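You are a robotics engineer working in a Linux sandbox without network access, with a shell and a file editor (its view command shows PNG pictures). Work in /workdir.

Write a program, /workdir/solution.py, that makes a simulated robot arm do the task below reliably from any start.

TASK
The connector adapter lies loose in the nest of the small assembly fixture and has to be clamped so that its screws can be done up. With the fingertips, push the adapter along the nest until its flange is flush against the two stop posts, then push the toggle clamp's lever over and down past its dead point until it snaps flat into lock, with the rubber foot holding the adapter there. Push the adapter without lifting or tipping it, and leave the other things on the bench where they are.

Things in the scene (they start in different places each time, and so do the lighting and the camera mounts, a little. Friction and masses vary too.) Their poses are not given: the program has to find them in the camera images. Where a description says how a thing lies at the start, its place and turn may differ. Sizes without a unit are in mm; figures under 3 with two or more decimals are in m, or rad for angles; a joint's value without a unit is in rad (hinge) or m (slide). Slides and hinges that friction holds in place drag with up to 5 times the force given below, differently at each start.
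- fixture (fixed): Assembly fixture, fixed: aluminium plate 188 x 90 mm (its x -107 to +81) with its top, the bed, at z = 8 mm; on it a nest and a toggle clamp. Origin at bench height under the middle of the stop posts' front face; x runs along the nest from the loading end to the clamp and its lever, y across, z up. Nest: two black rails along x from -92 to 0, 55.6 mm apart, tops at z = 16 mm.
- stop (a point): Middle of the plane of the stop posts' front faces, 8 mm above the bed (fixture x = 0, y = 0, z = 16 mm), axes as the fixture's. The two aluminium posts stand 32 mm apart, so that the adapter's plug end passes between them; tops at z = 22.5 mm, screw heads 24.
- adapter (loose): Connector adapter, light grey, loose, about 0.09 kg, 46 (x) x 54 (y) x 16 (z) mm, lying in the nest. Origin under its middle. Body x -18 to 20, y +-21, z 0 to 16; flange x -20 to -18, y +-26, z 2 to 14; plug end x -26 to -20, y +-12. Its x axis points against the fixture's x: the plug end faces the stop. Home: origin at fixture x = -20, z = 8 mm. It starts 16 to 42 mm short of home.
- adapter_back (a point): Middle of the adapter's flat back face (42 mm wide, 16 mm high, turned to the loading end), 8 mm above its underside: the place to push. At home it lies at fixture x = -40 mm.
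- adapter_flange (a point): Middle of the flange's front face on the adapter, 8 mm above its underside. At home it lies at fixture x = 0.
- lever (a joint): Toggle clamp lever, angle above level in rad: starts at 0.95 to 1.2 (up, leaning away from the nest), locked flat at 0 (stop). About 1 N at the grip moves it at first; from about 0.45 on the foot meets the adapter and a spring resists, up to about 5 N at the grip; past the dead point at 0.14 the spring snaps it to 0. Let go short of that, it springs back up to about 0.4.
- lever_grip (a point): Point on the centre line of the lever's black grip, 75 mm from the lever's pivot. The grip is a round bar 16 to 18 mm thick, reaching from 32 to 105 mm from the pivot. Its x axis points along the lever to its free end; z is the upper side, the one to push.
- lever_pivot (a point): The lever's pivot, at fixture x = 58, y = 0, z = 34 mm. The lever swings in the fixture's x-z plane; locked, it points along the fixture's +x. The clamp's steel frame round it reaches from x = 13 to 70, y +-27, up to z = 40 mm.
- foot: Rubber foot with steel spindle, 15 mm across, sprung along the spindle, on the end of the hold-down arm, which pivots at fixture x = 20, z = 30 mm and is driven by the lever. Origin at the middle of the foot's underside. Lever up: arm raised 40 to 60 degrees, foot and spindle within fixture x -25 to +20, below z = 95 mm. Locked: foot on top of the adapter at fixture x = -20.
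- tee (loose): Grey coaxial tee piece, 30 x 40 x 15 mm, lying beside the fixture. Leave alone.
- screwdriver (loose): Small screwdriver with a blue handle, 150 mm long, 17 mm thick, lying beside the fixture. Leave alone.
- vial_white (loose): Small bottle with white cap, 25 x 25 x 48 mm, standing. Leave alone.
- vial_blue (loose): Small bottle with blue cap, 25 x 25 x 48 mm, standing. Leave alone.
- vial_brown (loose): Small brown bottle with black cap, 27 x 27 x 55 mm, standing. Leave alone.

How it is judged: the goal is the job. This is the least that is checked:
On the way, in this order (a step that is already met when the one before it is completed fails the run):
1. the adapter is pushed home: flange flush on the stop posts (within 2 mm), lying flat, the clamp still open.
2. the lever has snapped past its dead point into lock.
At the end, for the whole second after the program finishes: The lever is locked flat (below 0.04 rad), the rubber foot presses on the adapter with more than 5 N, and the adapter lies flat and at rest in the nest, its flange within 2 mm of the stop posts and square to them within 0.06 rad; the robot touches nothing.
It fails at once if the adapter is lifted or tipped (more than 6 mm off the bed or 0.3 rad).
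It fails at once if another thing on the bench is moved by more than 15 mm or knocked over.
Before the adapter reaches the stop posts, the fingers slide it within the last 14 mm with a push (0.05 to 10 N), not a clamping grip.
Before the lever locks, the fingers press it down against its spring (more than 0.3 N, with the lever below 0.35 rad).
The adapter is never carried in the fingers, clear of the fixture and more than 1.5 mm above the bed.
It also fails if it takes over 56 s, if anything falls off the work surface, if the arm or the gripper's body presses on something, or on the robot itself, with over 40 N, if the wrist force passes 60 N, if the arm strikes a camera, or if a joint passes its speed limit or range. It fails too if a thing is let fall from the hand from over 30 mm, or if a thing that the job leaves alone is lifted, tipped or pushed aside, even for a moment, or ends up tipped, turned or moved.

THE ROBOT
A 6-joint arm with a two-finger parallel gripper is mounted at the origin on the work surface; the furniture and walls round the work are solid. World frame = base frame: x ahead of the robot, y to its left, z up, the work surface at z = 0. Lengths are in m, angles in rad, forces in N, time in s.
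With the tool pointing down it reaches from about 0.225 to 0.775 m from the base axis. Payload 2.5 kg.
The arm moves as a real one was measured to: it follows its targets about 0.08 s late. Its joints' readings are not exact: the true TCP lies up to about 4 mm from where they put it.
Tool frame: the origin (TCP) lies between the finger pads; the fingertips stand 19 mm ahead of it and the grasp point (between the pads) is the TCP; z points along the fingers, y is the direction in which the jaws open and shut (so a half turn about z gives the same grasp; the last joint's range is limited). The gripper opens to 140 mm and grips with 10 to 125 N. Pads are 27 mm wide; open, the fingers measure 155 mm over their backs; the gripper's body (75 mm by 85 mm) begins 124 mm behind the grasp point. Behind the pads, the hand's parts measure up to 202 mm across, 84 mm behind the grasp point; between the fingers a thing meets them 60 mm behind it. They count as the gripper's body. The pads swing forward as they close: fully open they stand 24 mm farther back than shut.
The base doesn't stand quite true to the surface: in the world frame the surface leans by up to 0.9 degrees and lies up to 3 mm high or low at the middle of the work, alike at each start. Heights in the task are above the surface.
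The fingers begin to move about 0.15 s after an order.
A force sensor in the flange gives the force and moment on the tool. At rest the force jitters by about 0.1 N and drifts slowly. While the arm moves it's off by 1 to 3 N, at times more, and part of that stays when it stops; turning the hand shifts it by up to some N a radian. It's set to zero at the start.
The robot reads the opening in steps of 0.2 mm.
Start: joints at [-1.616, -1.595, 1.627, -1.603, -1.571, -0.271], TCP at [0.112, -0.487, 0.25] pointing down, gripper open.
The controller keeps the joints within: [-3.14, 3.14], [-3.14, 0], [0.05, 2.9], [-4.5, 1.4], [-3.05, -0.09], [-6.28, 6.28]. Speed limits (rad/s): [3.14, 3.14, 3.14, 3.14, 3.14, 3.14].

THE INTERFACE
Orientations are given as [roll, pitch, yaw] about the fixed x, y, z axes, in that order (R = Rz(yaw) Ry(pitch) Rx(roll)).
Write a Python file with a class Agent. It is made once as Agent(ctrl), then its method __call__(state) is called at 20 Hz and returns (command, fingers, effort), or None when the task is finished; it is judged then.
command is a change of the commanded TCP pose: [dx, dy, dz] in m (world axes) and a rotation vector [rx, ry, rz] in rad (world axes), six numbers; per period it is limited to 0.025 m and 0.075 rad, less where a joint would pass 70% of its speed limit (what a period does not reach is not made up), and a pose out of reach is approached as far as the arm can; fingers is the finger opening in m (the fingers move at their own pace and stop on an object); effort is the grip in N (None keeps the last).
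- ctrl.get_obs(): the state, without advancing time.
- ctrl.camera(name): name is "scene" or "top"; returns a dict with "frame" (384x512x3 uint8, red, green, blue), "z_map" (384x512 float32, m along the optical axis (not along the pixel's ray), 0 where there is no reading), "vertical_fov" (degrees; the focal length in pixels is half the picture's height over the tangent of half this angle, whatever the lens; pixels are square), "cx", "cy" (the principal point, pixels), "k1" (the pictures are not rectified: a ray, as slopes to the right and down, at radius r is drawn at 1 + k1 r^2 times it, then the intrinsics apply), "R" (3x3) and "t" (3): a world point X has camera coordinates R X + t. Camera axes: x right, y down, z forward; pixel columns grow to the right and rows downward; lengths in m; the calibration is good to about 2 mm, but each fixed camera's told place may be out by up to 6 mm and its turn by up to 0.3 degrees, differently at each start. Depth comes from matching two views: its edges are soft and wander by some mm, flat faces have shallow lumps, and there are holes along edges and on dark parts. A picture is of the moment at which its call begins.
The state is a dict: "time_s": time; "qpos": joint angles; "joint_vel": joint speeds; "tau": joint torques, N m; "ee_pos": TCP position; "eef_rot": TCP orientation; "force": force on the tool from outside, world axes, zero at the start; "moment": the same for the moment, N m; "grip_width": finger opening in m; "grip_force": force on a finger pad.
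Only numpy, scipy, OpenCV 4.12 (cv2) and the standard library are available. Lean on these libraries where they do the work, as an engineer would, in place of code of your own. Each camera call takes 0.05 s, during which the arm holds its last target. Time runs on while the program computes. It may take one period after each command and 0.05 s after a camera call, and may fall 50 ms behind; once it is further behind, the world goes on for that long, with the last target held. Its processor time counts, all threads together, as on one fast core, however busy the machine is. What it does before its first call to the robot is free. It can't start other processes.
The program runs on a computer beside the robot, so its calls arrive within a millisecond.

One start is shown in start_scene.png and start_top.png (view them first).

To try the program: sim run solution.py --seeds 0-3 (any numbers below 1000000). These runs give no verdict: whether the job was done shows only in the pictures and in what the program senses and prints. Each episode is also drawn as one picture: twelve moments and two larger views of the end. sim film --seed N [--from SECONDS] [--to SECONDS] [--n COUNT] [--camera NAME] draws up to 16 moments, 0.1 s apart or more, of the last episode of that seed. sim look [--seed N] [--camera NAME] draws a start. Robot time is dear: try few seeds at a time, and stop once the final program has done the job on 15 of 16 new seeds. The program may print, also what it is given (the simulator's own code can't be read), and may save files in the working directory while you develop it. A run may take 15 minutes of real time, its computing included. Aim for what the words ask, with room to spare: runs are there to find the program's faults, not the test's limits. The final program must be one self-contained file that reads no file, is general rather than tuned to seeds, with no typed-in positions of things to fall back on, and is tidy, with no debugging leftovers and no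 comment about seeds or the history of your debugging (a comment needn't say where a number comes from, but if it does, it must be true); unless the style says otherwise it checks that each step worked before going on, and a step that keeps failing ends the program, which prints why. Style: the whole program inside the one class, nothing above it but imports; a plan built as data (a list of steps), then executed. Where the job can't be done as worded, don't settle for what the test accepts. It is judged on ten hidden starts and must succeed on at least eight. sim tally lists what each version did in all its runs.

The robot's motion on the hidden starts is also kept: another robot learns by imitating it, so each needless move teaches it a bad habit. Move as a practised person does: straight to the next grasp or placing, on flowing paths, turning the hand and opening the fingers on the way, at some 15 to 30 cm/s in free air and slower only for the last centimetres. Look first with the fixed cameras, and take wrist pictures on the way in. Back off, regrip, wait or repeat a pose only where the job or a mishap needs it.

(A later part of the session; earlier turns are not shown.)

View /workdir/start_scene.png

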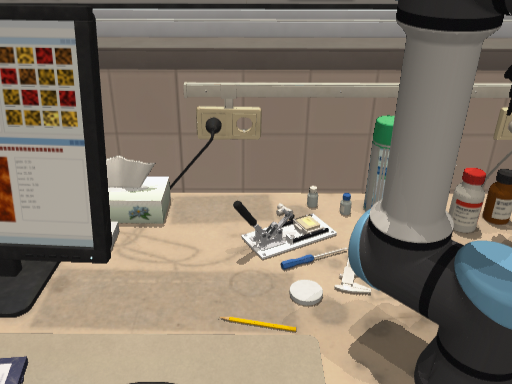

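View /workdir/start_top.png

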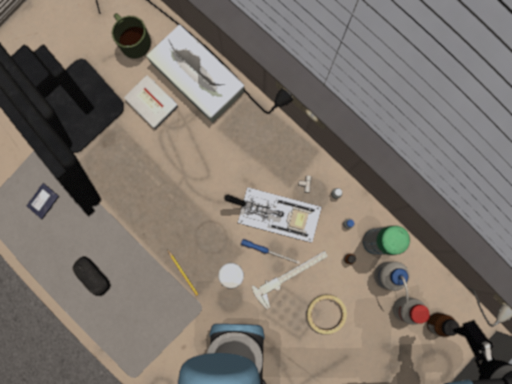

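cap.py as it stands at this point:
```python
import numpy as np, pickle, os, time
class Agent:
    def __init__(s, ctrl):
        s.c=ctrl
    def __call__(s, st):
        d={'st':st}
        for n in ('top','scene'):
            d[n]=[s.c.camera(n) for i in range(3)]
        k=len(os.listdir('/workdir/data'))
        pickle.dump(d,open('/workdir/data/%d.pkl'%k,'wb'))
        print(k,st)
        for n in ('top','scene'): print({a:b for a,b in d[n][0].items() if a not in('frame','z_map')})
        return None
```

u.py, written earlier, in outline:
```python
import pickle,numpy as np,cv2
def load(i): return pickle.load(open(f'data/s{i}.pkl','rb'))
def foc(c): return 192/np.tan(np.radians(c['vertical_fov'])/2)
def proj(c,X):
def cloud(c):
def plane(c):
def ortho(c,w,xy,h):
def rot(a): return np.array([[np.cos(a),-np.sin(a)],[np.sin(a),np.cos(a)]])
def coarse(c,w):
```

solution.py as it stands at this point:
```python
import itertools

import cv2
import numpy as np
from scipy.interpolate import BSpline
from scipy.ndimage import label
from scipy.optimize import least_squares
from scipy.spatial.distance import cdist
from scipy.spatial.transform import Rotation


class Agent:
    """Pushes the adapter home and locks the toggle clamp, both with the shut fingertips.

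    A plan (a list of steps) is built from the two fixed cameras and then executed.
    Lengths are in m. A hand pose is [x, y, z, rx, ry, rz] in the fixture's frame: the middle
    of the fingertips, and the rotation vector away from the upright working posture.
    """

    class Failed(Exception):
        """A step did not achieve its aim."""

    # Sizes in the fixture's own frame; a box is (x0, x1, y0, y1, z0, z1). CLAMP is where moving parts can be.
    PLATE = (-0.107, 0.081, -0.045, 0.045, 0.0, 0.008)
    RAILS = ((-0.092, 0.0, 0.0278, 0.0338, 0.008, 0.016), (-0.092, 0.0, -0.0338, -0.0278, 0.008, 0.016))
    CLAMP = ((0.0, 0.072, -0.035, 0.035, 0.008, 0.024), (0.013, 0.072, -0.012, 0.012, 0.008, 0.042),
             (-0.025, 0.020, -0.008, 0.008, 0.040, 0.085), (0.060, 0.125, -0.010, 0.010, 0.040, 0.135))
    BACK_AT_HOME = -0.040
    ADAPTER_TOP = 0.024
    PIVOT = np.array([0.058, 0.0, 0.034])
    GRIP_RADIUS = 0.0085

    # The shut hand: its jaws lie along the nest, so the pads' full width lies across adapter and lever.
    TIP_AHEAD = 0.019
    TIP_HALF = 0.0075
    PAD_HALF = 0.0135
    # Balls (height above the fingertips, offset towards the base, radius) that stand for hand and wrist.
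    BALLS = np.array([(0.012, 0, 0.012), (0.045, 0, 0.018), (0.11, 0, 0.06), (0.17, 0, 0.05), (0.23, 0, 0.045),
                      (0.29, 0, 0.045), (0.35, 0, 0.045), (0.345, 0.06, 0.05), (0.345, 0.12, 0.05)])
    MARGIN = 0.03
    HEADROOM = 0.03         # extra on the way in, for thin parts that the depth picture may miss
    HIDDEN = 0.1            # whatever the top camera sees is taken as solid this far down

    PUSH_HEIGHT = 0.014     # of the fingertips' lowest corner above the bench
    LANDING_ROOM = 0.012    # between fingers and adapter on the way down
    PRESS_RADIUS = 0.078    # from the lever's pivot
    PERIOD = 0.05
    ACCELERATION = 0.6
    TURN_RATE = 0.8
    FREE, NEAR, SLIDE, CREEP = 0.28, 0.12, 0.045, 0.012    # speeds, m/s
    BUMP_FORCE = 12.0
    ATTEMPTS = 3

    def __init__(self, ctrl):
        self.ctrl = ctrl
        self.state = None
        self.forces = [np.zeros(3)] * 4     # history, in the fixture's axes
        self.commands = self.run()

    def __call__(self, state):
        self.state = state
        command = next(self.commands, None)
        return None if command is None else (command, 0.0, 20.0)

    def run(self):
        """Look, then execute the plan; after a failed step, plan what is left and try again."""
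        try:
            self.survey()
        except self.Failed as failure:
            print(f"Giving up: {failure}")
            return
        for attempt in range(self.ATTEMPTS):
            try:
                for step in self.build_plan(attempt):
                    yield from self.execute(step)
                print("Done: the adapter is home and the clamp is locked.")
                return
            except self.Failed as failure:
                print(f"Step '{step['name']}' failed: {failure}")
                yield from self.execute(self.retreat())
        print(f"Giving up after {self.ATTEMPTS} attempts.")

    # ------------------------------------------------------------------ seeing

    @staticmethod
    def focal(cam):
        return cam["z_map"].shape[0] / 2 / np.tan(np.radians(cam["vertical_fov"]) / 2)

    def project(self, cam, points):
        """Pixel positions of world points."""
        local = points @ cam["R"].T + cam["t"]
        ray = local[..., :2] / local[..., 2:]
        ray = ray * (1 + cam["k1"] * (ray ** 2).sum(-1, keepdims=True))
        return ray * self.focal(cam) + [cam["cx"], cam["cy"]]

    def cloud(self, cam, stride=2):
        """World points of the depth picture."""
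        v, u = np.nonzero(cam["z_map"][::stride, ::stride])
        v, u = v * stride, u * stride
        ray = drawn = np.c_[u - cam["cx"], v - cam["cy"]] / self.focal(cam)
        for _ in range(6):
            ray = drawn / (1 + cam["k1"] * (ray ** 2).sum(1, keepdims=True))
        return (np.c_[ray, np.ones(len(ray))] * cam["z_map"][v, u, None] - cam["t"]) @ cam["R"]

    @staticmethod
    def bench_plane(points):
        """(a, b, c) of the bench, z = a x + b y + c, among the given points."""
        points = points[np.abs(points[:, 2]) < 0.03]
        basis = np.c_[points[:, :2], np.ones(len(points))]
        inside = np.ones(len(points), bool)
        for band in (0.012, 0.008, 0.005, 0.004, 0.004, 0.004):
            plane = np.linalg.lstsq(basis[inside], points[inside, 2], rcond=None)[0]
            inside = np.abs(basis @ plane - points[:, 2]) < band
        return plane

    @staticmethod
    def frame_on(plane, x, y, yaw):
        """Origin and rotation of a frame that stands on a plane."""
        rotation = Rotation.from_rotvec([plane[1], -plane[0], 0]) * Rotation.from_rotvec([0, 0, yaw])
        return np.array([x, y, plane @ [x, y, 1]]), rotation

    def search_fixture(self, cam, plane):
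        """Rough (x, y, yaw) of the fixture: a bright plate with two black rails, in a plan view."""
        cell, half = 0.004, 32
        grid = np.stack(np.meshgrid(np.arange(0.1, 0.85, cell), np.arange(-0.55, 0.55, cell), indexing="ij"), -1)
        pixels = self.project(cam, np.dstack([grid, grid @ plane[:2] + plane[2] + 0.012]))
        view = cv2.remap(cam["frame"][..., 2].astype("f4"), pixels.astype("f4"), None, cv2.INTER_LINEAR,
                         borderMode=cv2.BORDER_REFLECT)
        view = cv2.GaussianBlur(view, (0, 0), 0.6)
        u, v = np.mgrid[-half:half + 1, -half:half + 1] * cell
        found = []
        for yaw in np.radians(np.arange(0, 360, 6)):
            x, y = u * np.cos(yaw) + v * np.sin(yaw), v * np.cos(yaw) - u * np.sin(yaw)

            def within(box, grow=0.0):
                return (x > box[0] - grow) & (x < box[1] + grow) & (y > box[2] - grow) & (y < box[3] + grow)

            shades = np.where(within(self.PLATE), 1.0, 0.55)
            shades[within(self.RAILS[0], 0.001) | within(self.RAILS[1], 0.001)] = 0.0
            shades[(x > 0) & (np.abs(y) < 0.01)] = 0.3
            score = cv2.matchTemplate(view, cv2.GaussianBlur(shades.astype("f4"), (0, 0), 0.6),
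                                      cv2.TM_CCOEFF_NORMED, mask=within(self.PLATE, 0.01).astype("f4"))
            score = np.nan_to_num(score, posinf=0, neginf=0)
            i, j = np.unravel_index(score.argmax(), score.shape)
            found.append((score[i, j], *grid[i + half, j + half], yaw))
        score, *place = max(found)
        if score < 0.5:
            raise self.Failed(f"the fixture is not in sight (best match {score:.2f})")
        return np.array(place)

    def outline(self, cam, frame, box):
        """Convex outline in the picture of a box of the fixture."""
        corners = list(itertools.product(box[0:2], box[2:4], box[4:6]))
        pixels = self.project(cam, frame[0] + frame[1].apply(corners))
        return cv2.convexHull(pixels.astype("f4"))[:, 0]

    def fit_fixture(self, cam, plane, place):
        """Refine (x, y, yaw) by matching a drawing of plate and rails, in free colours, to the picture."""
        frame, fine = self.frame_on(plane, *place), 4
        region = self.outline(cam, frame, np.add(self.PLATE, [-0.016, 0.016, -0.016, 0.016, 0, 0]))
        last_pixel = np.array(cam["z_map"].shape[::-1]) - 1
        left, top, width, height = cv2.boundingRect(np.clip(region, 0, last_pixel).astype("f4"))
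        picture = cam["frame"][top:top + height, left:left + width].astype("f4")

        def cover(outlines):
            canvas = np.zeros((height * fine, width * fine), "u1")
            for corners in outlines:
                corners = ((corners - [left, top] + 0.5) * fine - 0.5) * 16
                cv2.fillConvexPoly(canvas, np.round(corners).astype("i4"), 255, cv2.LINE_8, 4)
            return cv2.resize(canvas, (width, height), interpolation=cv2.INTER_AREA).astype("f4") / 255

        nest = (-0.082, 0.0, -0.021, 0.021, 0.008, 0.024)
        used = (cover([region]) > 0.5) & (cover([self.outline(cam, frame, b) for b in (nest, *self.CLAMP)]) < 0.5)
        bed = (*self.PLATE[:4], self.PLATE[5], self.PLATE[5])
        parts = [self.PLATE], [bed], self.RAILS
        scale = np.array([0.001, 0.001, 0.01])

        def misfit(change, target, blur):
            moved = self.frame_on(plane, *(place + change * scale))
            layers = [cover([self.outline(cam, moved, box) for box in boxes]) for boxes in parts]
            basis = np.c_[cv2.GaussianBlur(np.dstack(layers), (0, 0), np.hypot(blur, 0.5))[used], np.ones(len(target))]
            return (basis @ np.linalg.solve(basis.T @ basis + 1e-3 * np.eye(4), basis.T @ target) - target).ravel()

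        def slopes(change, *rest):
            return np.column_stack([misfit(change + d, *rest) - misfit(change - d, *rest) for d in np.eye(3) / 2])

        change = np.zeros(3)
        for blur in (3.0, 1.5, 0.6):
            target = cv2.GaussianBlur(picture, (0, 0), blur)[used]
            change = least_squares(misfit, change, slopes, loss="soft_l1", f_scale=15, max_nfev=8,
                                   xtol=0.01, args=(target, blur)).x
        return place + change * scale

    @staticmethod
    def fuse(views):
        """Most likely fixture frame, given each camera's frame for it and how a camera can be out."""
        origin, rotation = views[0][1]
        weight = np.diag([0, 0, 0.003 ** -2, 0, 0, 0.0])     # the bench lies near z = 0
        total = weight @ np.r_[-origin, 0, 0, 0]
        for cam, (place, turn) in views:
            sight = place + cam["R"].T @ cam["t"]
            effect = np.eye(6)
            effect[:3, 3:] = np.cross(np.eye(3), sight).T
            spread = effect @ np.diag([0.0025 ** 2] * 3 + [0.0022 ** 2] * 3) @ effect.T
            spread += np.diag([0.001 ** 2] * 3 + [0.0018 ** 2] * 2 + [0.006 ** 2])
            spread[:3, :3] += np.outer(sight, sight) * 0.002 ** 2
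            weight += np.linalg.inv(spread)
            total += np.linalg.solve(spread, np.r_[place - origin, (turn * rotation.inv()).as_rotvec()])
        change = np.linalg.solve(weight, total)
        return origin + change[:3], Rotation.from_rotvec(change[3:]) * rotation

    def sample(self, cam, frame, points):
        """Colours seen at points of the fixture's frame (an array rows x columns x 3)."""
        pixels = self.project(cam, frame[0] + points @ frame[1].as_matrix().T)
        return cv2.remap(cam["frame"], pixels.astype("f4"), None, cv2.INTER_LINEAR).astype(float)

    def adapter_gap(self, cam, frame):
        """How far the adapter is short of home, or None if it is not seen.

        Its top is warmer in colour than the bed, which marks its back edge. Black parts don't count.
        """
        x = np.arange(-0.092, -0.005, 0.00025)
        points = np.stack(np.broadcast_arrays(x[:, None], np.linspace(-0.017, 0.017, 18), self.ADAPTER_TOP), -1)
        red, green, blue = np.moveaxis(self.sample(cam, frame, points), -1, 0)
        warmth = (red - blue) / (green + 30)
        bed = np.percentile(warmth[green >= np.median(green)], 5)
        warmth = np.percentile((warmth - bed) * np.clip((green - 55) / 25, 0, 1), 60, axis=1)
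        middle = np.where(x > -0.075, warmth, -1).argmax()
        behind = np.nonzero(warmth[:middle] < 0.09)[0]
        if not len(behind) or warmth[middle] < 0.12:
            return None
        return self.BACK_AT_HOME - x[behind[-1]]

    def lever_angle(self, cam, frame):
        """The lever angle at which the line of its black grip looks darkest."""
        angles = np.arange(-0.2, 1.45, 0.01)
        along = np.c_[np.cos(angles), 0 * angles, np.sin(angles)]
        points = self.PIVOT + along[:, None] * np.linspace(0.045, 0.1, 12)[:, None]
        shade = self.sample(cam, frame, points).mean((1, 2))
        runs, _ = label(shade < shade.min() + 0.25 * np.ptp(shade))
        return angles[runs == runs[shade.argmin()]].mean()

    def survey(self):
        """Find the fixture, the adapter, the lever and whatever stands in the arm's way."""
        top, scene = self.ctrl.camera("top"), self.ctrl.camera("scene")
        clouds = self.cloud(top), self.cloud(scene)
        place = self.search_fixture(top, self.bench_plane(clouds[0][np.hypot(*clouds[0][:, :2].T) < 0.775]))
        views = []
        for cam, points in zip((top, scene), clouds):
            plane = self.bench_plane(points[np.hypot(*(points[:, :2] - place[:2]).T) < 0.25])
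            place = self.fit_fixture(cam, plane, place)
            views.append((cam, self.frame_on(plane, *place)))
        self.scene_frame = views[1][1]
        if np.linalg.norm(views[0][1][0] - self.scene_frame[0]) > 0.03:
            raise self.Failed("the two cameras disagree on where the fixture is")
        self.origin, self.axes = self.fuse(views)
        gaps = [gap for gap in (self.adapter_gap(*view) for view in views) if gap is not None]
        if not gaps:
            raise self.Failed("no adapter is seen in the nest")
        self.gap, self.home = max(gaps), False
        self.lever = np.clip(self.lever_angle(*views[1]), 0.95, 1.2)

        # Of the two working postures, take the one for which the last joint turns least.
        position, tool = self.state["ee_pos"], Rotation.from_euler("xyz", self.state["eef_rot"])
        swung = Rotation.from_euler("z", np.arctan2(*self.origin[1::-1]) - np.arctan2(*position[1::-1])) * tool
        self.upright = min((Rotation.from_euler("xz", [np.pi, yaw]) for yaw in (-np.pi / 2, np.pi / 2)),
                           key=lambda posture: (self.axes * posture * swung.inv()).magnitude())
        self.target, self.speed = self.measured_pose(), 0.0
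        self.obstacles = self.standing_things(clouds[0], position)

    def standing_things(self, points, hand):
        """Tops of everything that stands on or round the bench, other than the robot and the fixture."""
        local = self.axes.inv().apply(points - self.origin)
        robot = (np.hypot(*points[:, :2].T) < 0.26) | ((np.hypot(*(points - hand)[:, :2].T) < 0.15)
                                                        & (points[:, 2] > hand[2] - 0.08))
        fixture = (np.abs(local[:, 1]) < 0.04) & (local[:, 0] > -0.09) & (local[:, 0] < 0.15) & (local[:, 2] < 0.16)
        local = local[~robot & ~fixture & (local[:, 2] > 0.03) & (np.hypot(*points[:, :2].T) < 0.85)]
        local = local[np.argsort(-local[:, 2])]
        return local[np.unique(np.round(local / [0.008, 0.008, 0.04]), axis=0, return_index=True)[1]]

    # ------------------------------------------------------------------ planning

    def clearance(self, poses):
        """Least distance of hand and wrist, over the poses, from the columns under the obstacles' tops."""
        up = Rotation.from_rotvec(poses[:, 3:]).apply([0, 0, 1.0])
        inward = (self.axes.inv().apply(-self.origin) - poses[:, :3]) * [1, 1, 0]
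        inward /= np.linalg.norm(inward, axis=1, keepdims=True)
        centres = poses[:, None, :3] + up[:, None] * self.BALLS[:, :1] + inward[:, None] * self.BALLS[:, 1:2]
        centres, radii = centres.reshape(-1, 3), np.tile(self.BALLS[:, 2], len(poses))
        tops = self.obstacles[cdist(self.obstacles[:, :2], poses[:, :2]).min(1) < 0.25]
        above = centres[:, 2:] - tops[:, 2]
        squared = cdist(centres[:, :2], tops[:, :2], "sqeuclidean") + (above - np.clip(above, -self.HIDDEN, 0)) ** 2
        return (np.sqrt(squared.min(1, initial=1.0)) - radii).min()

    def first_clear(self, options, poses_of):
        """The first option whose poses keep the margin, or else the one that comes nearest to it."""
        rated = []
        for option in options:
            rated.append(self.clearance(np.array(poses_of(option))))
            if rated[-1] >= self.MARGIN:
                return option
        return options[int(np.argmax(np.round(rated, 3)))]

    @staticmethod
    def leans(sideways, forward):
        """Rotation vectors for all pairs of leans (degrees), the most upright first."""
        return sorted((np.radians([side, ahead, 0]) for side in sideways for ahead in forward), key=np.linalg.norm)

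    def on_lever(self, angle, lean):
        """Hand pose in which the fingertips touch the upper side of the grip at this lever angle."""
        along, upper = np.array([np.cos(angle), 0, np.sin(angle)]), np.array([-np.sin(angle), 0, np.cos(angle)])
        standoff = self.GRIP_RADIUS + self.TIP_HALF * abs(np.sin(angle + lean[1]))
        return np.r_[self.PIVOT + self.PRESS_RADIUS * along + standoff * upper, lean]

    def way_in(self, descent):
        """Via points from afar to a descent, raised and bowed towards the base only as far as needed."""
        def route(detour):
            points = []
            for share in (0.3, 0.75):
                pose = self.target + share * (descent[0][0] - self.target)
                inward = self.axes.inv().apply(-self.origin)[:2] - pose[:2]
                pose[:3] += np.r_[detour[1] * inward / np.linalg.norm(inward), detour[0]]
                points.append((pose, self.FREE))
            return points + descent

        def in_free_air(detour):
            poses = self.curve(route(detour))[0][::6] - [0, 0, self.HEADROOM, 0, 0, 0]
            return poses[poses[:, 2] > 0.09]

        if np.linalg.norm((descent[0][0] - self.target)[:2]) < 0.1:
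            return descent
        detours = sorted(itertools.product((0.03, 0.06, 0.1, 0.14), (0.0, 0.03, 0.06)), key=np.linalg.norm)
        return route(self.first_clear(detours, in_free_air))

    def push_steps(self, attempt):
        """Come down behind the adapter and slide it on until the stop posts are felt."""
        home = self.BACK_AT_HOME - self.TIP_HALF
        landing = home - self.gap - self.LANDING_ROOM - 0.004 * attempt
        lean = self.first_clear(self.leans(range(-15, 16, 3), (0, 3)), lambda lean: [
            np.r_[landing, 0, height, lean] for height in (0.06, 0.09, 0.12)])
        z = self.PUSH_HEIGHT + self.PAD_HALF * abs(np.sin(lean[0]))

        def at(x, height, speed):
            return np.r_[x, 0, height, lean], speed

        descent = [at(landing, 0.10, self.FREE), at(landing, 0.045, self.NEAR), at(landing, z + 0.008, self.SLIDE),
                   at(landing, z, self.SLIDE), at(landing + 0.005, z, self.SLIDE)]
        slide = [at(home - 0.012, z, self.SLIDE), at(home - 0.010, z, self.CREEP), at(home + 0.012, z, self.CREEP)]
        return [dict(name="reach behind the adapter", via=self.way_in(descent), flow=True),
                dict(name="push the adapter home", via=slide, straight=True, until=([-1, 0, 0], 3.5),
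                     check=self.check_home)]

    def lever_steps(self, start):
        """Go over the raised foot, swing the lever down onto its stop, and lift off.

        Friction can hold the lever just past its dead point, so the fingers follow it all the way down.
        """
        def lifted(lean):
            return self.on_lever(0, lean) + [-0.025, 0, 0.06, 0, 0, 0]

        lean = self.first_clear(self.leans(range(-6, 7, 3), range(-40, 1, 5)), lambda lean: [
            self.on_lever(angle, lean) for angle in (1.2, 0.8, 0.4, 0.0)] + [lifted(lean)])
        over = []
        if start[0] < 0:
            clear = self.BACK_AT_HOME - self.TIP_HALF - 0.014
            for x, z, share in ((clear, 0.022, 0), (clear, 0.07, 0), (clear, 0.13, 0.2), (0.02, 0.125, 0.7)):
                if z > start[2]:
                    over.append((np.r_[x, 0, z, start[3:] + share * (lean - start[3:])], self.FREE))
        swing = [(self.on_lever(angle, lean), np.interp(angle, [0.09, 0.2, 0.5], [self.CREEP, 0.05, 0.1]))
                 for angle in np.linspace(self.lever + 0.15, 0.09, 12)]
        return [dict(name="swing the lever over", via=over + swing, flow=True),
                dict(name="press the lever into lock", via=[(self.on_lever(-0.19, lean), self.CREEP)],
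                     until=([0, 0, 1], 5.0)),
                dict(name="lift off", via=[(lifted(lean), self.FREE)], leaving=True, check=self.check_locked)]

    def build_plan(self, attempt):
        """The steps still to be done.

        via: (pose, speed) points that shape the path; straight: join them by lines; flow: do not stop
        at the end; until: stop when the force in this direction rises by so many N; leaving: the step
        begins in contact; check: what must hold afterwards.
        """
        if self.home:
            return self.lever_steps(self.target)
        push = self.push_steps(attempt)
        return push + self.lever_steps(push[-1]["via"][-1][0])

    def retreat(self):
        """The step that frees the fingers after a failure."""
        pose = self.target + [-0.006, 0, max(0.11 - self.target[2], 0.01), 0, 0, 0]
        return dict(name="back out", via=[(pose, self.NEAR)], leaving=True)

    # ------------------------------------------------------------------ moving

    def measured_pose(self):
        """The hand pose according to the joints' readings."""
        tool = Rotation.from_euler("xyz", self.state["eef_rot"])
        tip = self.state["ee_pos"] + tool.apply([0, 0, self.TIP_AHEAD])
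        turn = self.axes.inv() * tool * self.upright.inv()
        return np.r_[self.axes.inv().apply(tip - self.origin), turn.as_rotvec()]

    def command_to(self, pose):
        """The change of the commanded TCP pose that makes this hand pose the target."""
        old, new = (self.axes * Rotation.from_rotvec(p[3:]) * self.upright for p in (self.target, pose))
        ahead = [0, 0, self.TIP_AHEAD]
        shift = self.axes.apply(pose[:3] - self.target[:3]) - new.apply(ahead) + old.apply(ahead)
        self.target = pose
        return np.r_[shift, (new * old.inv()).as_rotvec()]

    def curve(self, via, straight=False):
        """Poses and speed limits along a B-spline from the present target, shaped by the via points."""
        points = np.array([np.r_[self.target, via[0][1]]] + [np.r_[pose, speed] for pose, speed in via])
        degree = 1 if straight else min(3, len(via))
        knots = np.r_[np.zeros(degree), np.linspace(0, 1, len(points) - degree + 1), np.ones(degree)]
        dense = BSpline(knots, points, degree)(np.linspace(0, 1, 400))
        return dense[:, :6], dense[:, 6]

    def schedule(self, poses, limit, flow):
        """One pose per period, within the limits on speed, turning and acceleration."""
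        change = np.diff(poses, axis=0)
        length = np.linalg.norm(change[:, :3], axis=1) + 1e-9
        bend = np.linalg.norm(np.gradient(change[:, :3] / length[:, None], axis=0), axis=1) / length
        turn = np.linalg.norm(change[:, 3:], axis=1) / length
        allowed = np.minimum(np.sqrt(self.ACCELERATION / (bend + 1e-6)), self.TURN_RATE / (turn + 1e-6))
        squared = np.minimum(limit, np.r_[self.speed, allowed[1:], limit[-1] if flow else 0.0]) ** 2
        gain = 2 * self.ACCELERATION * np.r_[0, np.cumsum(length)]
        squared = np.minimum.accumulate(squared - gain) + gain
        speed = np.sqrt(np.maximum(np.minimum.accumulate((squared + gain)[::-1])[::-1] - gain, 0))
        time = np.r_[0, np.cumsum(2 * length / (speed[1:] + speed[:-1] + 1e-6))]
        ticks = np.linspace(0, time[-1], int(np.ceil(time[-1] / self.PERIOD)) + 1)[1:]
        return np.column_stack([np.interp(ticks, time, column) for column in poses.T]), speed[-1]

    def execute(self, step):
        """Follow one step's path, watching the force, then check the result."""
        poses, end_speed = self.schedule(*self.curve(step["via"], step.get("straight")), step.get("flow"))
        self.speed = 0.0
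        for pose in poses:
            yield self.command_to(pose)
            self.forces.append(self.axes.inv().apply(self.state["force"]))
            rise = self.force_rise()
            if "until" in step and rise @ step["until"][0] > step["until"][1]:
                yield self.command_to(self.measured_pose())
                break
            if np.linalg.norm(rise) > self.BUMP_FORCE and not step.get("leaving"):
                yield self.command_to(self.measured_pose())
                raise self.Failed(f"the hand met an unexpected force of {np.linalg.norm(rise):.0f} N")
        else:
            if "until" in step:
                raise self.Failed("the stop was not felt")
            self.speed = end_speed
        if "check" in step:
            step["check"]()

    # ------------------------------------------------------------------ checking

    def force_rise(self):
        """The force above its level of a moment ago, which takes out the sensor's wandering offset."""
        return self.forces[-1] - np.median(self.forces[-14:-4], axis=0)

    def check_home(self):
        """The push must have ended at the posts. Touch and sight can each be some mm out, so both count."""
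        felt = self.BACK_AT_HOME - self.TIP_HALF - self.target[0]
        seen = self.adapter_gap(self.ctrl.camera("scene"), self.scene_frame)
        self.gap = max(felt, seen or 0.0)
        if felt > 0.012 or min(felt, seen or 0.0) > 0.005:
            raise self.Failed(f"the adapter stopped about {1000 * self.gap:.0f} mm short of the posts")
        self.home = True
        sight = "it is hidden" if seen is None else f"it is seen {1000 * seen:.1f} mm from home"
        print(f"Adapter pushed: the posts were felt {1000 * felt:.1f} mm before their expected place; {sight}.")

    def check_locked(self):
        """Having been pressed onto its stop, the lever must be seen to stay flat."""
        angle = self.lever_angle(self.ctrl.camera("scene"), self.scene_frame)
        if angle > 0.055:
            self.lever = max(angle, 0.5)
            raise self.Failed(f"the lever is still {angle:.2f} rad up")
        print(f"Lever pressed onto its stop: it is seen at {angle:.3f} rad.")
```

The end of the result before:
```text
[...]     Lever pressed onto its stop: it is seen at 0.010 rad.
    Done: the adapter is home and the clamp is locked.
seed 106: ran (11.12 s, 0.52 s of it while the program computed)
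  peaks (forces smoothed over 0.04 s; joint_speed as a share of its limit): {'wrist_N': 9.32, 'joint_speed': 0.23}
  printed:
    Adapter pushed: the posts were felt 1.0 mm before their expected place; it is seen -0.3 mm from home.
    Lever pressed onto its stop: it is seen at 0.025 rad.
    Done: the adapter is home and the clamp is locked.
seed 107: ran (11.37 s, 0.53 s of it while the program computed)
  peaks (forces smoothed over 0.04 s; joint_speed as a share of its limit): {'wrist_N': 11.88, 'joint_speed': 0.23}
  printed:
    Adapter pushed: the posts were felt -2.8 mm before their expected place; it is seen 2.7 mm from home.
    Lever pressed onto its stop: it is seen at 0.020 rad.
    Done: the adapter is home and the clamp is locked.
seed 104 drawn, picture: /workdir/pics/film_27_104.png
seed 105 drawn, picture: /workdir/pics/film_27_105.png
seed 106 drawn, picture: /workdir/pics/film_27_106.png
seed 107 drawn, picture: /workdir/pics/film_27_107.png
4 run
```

```bash
cd /workdir; sim run solution.py --seeds 108-111 | grep -v drawn; sim run solution.py --seeds 112-115 | grep -v drawn; sim tally | tail -3
python3 - <<'E'
import cv2,glob,numpy as np
ims=[]
for s in range(100,116):
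    im=cv2.imread(glob.glob(f'pics/film_*_{s}.png')[0])[675+220:675+370,600+110:600+430]
    im=cv2.resize(im,None,fx=1.55,fy=1.55*1.0,interpolation=cv2.INTER_CUBIC);cv2.putText(im,str(s),(5,20),0,.7,(0,0,255),2);ims.append(im)
cv2.imwrite('t.png',np.vstack([np.hstack(ims[i:i+4]) for i in range(0,16,4)]))
E
```

View /workdir/t.png

```text
seed 108: ran (11.45 s, 0.5 s of it while the program computed)
  peaks (forces smoothed over 0.04 s; joint_speed as a share of its limit): {'wrist_N': 13.11, 'joint_speed': 0.23}
  printed:
    Adapter pushed: the posts were felt -0.8 mm before their expected place; it is seen -0.0 mm from home.
    Lever pressed onto its stop: it is seen at 0.015 rad.
    Done: the adapter is home and the clamp is locked.
seed 109: ran (10.96 s, 0.51 s of it while the program computed)
  peaks (forces smoothed over 0.04 s; joint_speed as a share of its limit): {'wrist_N': 10.89, 'joint_speed': 0.22}
  printed:
    Adapter pushed: the posts were felt 1.0 mm before their expected place; it is seen -0.0 mm from home.
    Lever pressed onto its stop: it is seen at 0.025 rad.
    Done: the adapter is home and the clamp is locked.
seed 110: ran (11.07 s, 0.53 s of it while the program computed)
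  peaks (forces smoothed over 0.04 s; joint_speed as a share of its limit): {'wrist_N': 13.42, 'joint_speed': 0.23}
  printed:
    Adapter pushed: the posts were felt 3.1 mm before their expected place; it is seen 6.0 mm from home.
    Lever pressed onto its stop: it is seen at 0.025 rad.
    Done: the adapter is home and the clamp is locked.
seed 111: ran (10.96 s, 0.51 s of it while the program computed)
  peaks (forces smoothed over 0.04 s; joint_speed as a share of its limit): {'wrist_N': 13.89, 'joint_speed': 0.22}
  printed:
    Adapter pushed: the posts were felt 0.5 mm before their expected place; it is seen 0.7 mm from home.
    Lever pressed onto its stop: it is seen at -0.100 rad.
    Done: the adapter is home and the clamp is locked.
4 run
seed 112: ran (11.07 s, 0.57 s of it while the program computed)
  peaks (forces smoothed over 0.04 s; joint_speed as a share of its limit): {'wrist_N': 10.16, 'joint_speed': 0.23}
  printed:
    Adapter pushed: the posts were felt 4.6 mm before their expected place; it is seen 2.0 mm from home.
    Lever pressed onto its stop: it is seen at 0.015 rad.
    Done: the adapter is home and the clamp is locked.
seed 113: ran (10.94 s, 0.49 s of it while the program computed)
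  peaks (forces smoothed over 0.04 s; joint_speed as a share of its limit): {'wrist_N': 11.26, 'joint_speed': 0.22}
  printed:
    Adapter pushed: the posts were felt 4.4 mm before their expected place; it is seen 1.2 mm from home.
    Lever pressed onto its stop: it is seen at 0.015 rad.
    Done: the adapter is home and the clamp is locked.
seed 114: ran (10.82 s, 0.53 s of it while the program computed)
  peaks (forces smoothed over 0.04 s; joint_speed as a share of its limit): {'wrist_N': 10.06, 'joint_speed': 0.22}
  printed:
    Adapter pushed: the posts were felt 4.6 mm before their expected place; it is seen 2.5 mm from home.
    Lever pressed onto its stop: it is seen at 0.015 rad.
    Done: the adapter is home and the clamp is locked.
seed 115: ran (11.93 s, 0.48 s of it while the program computed)
  peaks (forces smoothed over 0.04 s; joint_speed as a share of its limit): {'wrist_N': 12.97, 'joint_speed': 0.23}
  printed:
    Adapter pushed: the posts were felt -1.9 mm before their expected place; it is seen 2.7 mm from home.
    Lever pressed onto its stop: it is seen at 0.025 rad.
    Done: the adapter is home and the clamp is locked.
4 run
version 5, dev.py: 5 runs, on seeds 7-11; peak wrist force 14 N, highest fall 0 mm, largest shift of a thing to be left alone 0 mm
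version 6, dev.py: 1 runs, on seeds 0; peak wrist force 10 N, highest fall 0 mm, largest shift of a thing to be left alone 0 mm
version 7, solution.py as it stands: 16 runs, on seeds 100-115; peak wrist force 14 N, highest fall 0 mm, largest shift of a thing to be left alone 0 mm
```

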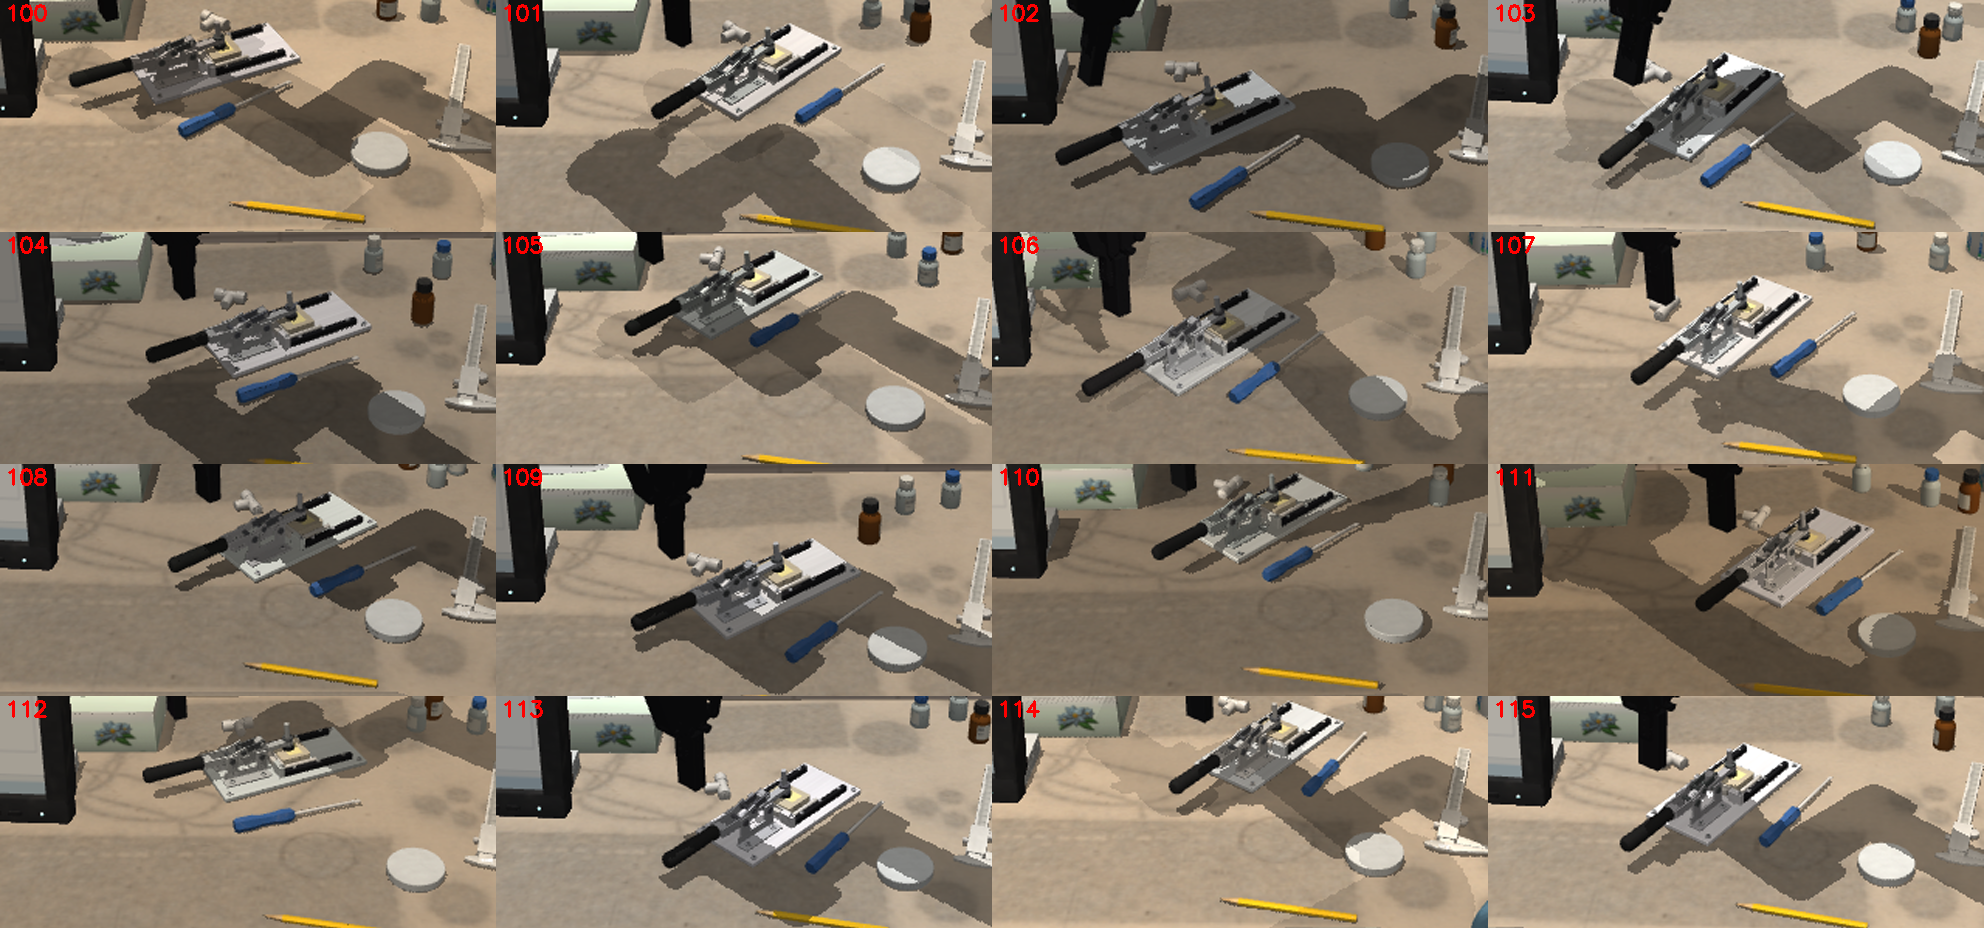

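```bash
cd /workdir; for s in 110 111 105; do sim film --seed $s --from 6.6 --to 10.9 --n 4 --camera top;  sim film --seed $s --from 6.0 --to 10.9 --n 4; done; python3 - <<'E'
import cv2,glob,numpy as np
rows=[]
for s in (110,111,105):
    im=cv2.imread(glob.glob(f'pics/film_*_{s}.png')[0])
    a=im[675+150:675+300,240:420];b=im[675+205:675+330,600+180:600+380]
    rows.append(np.hstack([cv2.resize(a,(660,550),interpolation=cv2.INTER_CUBIC),cv2.resize(b,(880,550),interpolation=cv2.INTER_CUBIC)]))
cv2.imwrite('t.png',np.vstack(rows))
E
```

View /workdir/t.png

```text
picture: /workdir/pics/part_4_110.png
picture: /workdir/pics/part_5_110.png
picture: /workdir/pics/part_6_111.png
picture: /workdir/pics/part_7_111.png
picture: /workdir/pics/part_8_105.png
picture: /workdir/pics/part_9_105.png
```

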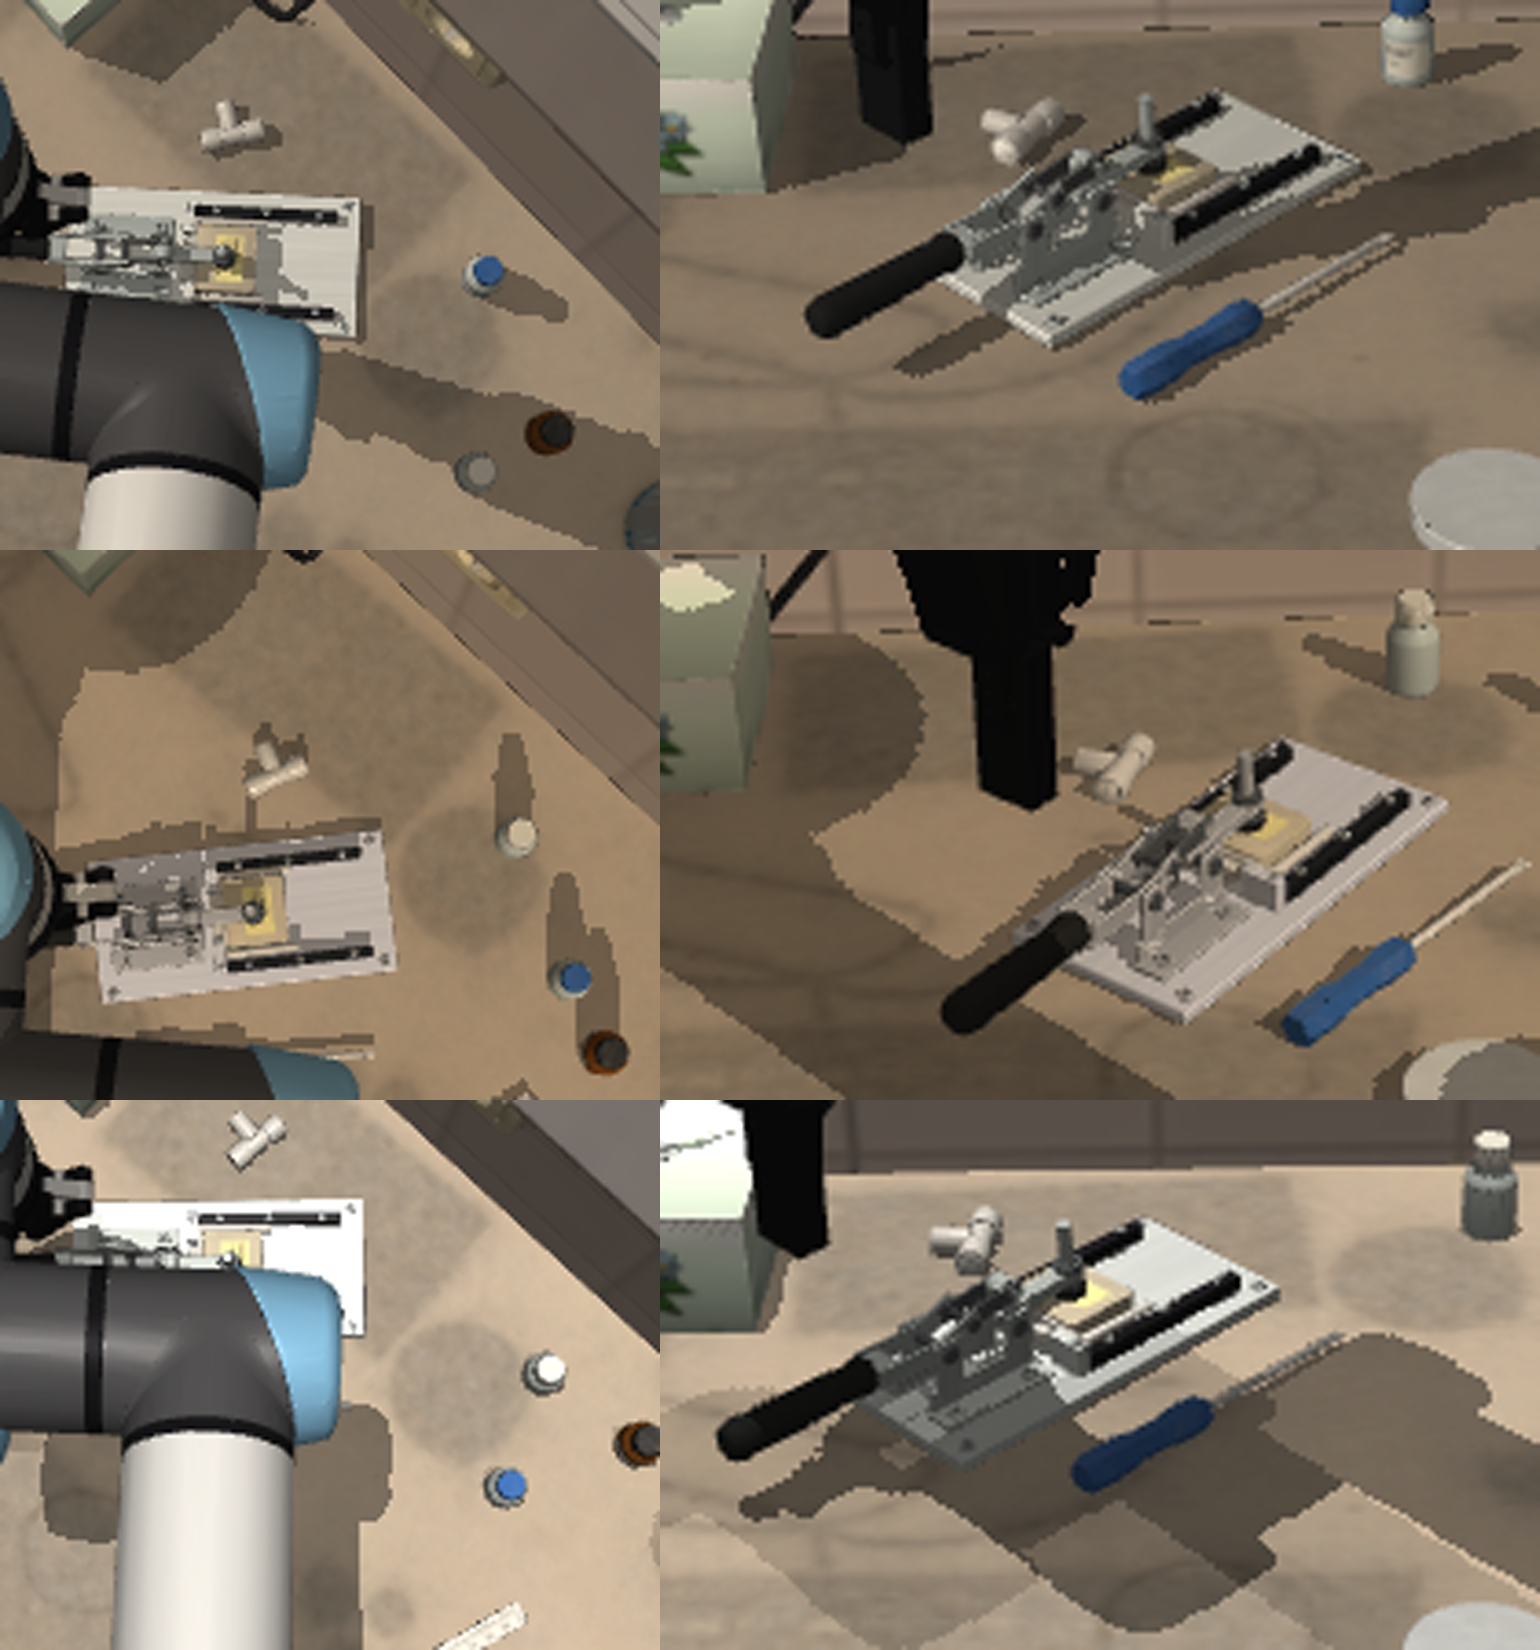

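```bash
cd /workdir; sim run cap.py --seeds 111 >/dev/null; mv data/8.pkl data/s111.pkl; cat > v6.py <<'E'
from u import *
from solution import Agent
d=load(111);A=Agent.__new__(Agent);place=None;r=[]
for n in('top','scene'):
    c=d[n][0];P=A.cloud(c)
    if place is None: place=A.search_fixture(c,A.bench_plane(P[np.hypot(P[:,0],P[:,1])<.775]));print(place)
    pl=A.bench_plane(P[np.hypot(*(P[:,:2]-place[:2]).T)<.25]);place=A.fit_fixture(c,pl,place);f=A.frame_on(pl,*place)
    print(f[0],np.degrees(place[2]),A.adapter_gap(c,f),A.lever_angle(c,f))
    im=cv2.resize(c['frame'],None,fx=6,fy=6,interpolation=cv2.INTER_CUBIC)
    for b in(A.PLATE,*A.RAILS,(.09,.163,0,0,.034,.034)): cv2.polylines(im,[((A.outline(c,f,b)+.5)*6-.5).round().astype('i4')],True,(255,0,0))
    u,v=(A.project(c,f[0])*6).astype(int);r.append(im[v-300:v+300,u-480:u+380])
cv2.imwrite('t.png',np.hstack(r)[...,::-1])
E
python3 v6.py
```

View /workdir/t.png

```text
[ 0.468      -0.034       1.67551608]
[ 0.46748658 -0.03453614 -0.00237642] 95.9196162905456 0.023749999999999973 1.1550000000000011
[ 4.67029496e-01 -3.06130987e-02 -9.50237437e-05] 92.237863971285 0.02224999999999997 1.0650000000000013
```

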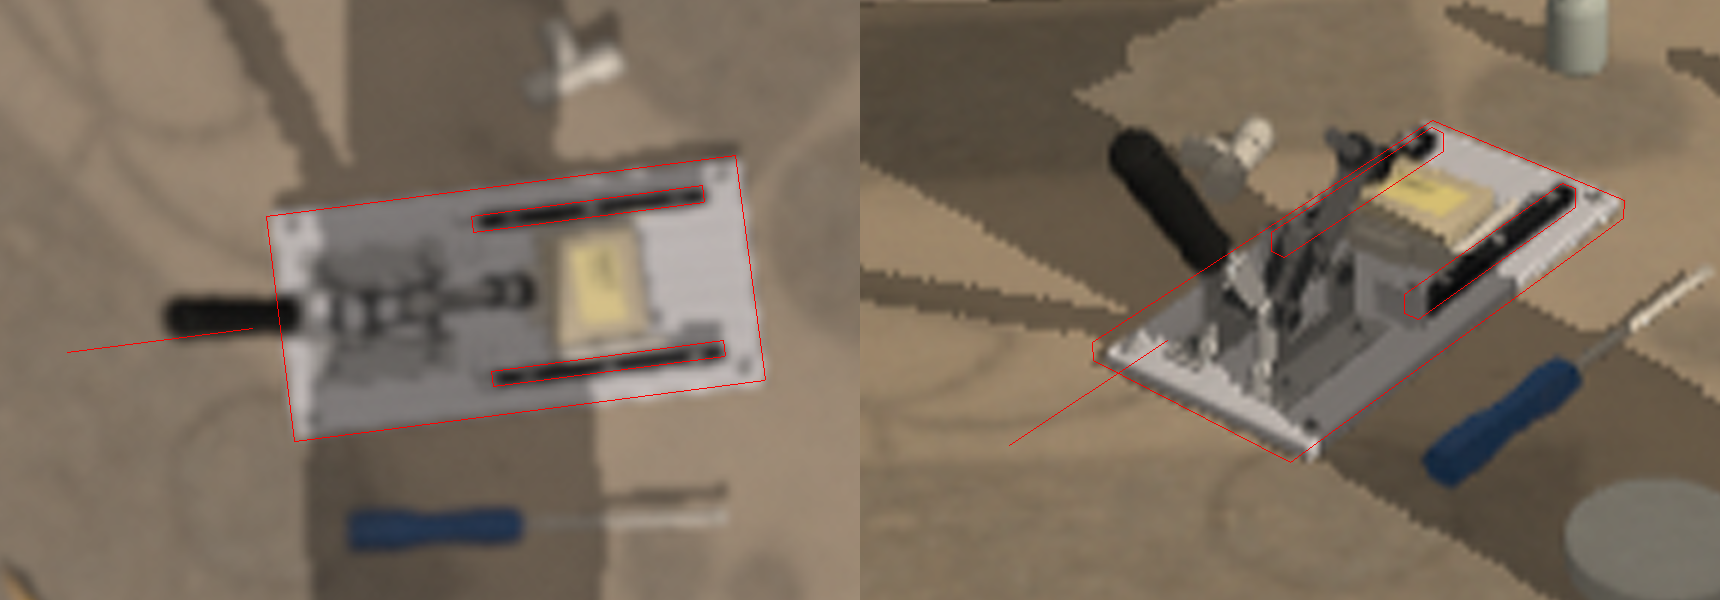

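```bash
cd /workdir; cp solution.py old.py; python3 - <<'E'
s=open('solution.py').read()
def R(a,b):
    global s
    assert a in s,a
    s=s.replace(a,b)
R('''    def search_fixture(self''','''    @staticmethod
    def unshaded(cam):
        """Two pictures that shadows hardly change: thin dark parts (the rails), and grey against the tan bench."""
        red, green, blue = np.moveaxis(cam["frame"].astype("f4") + 10, -1, 0)
        around = cv2.morphologyEx(green, cv2.MORPH_CLOSE, cv2.getStructuringElement(cv2.MORPH_ELLIPSE, (11, 11)))
        return np.dstack([green / around, np.minimum(blue / red, 1.15) ** 2])

    def search_fixture(self''')
R("a bright plate with two black rails","a grey plate with two black rails")
R('''cv2.remap(cam["frame"][..., 2].astype("f4"), pixels''','''cv2.remap(self.unshaded(cam).prod(-1), pixels''')
R('''picture = cam["frame"][top:top + height, left:left + width].astype("f4")''','''picture = self.unshaded(cam)[top:top + height, left:left + width]''')
R("f_scale=15","f_scale=0.08")
R("in free colours","in free shades")
open('solution.py','w').write(s)
E
cat > v7.py <<'E'
import pickle,glob,numpy as np,cv2,re,sys,importlib
np.set_printoptions(precision=2,suppress=True,linewidth=200)
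S=[]
for fn in sorted(glob.glob('data/s*.pkl')): d=pickle.load(open(fn,'rb'));S.append((fn,d['top'][0],d['scene'][0]))
for fn in('474_-83','482_-116','504_-105','565_131'): c=pickle.load(open(f'logs/{fn}.pkl','rb'))['cams'];S.append((fn,c[0][2],c[1][2]))
for mod in sys.argv[1:]:
    g={};exec(open(mod+'.py').read().replace("if score < 0.5:","self.sc=score;self.sc2=max(f[0] for f in found if np.cos(f[3]-place[2])<.9)\n        if 0:"),g);A=g['Agent'].__new__(g['Agent'])
    def fit(cams):
        place=None;o=[]
        for c in cams:
            P=A.cloud(c)
            if place is None: place=A.search_fixture(c,A.bench_plane(P[np.hypot(P[:,0],P[:,1])<.775]))
            pl=A.bench_plane(P[np.hypot(*(P[:,:2]-place[:2]).T)<.25]);place=A.fit_fixture(c,pl,place);f=A.frame_on(pl,*place)
            o.append([*place[:2]*1000,np.degrees(place[2]),1000*(A.adapter_gap(c,f) or np.nan)])
        return np.array(o),f
    rng=np.random.default_rng(0);E=[];sc=[]
    for fn,*cams in S:
        o,f=fit(cams);print(mod,fn,o.ravel(),'score %.2f %.2f'%(A.sc,A.sc2))
        for k in range(3):
            a=rng.uniform(0,6.28);n=np.array([np.cos(a),np.sin(a),0]);off=rng.uniform(-.06,.06);w=rng.uniform(.04,.2);cs=[]
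            for c in cams:
                t=np.array([-n[1],n[0],0]);q=A.project(c,f[0]+np.array([n*off+t*.2,n*off-t*.2,n*(off+w)-t*.2,n*(off+w)+t*.2]))
                m=np.ones((384,512),'f4');cv2.fillConvexPoly(m,q.astype('i4'),.5);cs.append(dict(c,frame=(c['frame']*cv2.GaussianBlur(m,(0,0),.7)[...,None]).astype('u1')))
            E.append(abs(fit(cs)[0]-o).ravel());sc.append((A.sc,A.sc2))
    print('shadow err med',np.nanmedian(E,0),'max',np.nanmax(E,0),'nan',np.isnan(E).sum(0),'minscore',np.min(sc,0)[0],'minmargin',np.min(-np.diff(sc)))
E
python3 v7.py old solution
```

```text
old data/s0.pkl [545.62 -61.52  69.22  21.   537.58 -66.4   69.11  21.5 ] score 0.70 0.39
old data/s1.pkl [528.93  38.17 106.62  33.   537.12  31.55 106.98  35.75] score 0.78 0.42
old data/s111.pkl [467.49 -34.54  95.92  23.75 467.03 -30.61  92.24  22.25] score 0.55 0.40
old data/s2.pkl [546.35 -34.18  72.33  29.25 539.89 -31.61  72.67  28.5 ] score 0.69 0.36
old data/s3.pkl [549.62  28.61  92.31  39.25 551.55  35.39  92.26  39.25] score 0.72 0.37
old data/s4.pkl [548.75 -61.79  71.89  27.75 554.91 -64.56  72.4   26.75] score 0.78 0.40
old data/s5.pkl [477.2  -12.71  80.06  41.5  483.71 -12.5   80.51  39.75] score 0.74 0.41
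old data/s6.pkl [537.19  98.83  83.93  15.75 539.72 106.43  84.32  16.25] score 0.77 0.49
old data/s7.pkl [583.28 -34.18  77.99  34.75 575.99 -34.33  77.51  33.75] score 0.76 0.40
old 474_-83 [470.64 -81.84  69.91  39.5  475.83 -82.04  69.78  40.25] score 0.62 0.47
old 482_-116 [ 487.96 -117.86   99.78   23.75  476.08 -115.25   99.99   22.75] score 0.68 0.39
old 504_-105 [ 504.11 -102.98   74.85   28.5   504.32 -105.79   75.19   30.  ] score 0.67 0.39
old 565_131 [563.19 129.65 100.36  21.   567.13 132.7  100.74  20.5 ] score 0.68 0.38
shadow err med [ 2.37  6.37  1.71  2.5   6.96 21.26  8.36  2.  ] max [288.49 262.5  208.31  29.25 243.51 275.24 243.94  41.75] nan [ 0  0  0  7  0  0  0 18] minscore 0.35338202 minmargin 0.0038431585
solution data/s0.pkl [545.6  -62.57  69.04  20.25 537.64 -66.76  69.27  21.25] score 0.56 0.45
solution data/s1.pkl [528.67  38.59 106.74  33.5  536.74  31.69 107.    36.  ] score 0.63 0.43
solution data/s111.pkl [467.81 -35.49  95.31  22.75 464.28 -29.99  95.13  23.  ] score 0.57 0.42
solution data/s2.pkl [546.02 -36.03  72.29  27.25 540.19 -32.98  72.07  27.25] score 0.56 0.47
solution data/s3.pkl [549.78  28.32  92.26  39.   551.5   35.6   92.31  39.5 ] score 0.62 0.45
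solution data/s4.pkl [548.63 -62.98  71.72  26.5  554.66 -63.9   72.31  27.25] score 0.71 0.44
solution data/s5.pkl [477.08 -12.81  80.12  41.25 483.65 -12.04  80.2   40.25] score 0.64 0.41
solution data/s6.pkl [537.27 100.14  83.91  17.25 539.67 106.65  84.09  16.5 ] score 0.68 0.44
solution data/s7.pkl [583.34 -35.12  77.93  34.   575.99 -33.98  77.49  34.  ] score 0.65 0.44
solution 474_-83 [469.58 -83.64  70.15  37.5  474.27 -82.83  69.85  38.75] score 0.53 0.46
solution 482_-116 [ 488.05 -118.23   99.77   23.5   475.66 -114.83   99.97   23.25] score 0.59 0.42
solution 504_-105 [ 504.39 -103.4    74.64   28.25  504.64 -105.65   74.81   30.25] score 0.57 0.42
solution 565_131 [562.98 130.32 100.42  21.75 566.88 132.95 100.78  20.75] score 0.59 0.41
shadow err med [0.05 0.11 0.05 0.25 0.14 0.21 0.11 0.25] max [0.24 0.28 0.3  4.5  0.89 1.36 0.63 5.25] nan [0 0 0 0 0 0 0 0] minscore 0.5011784 minmargin 0.04097137
```

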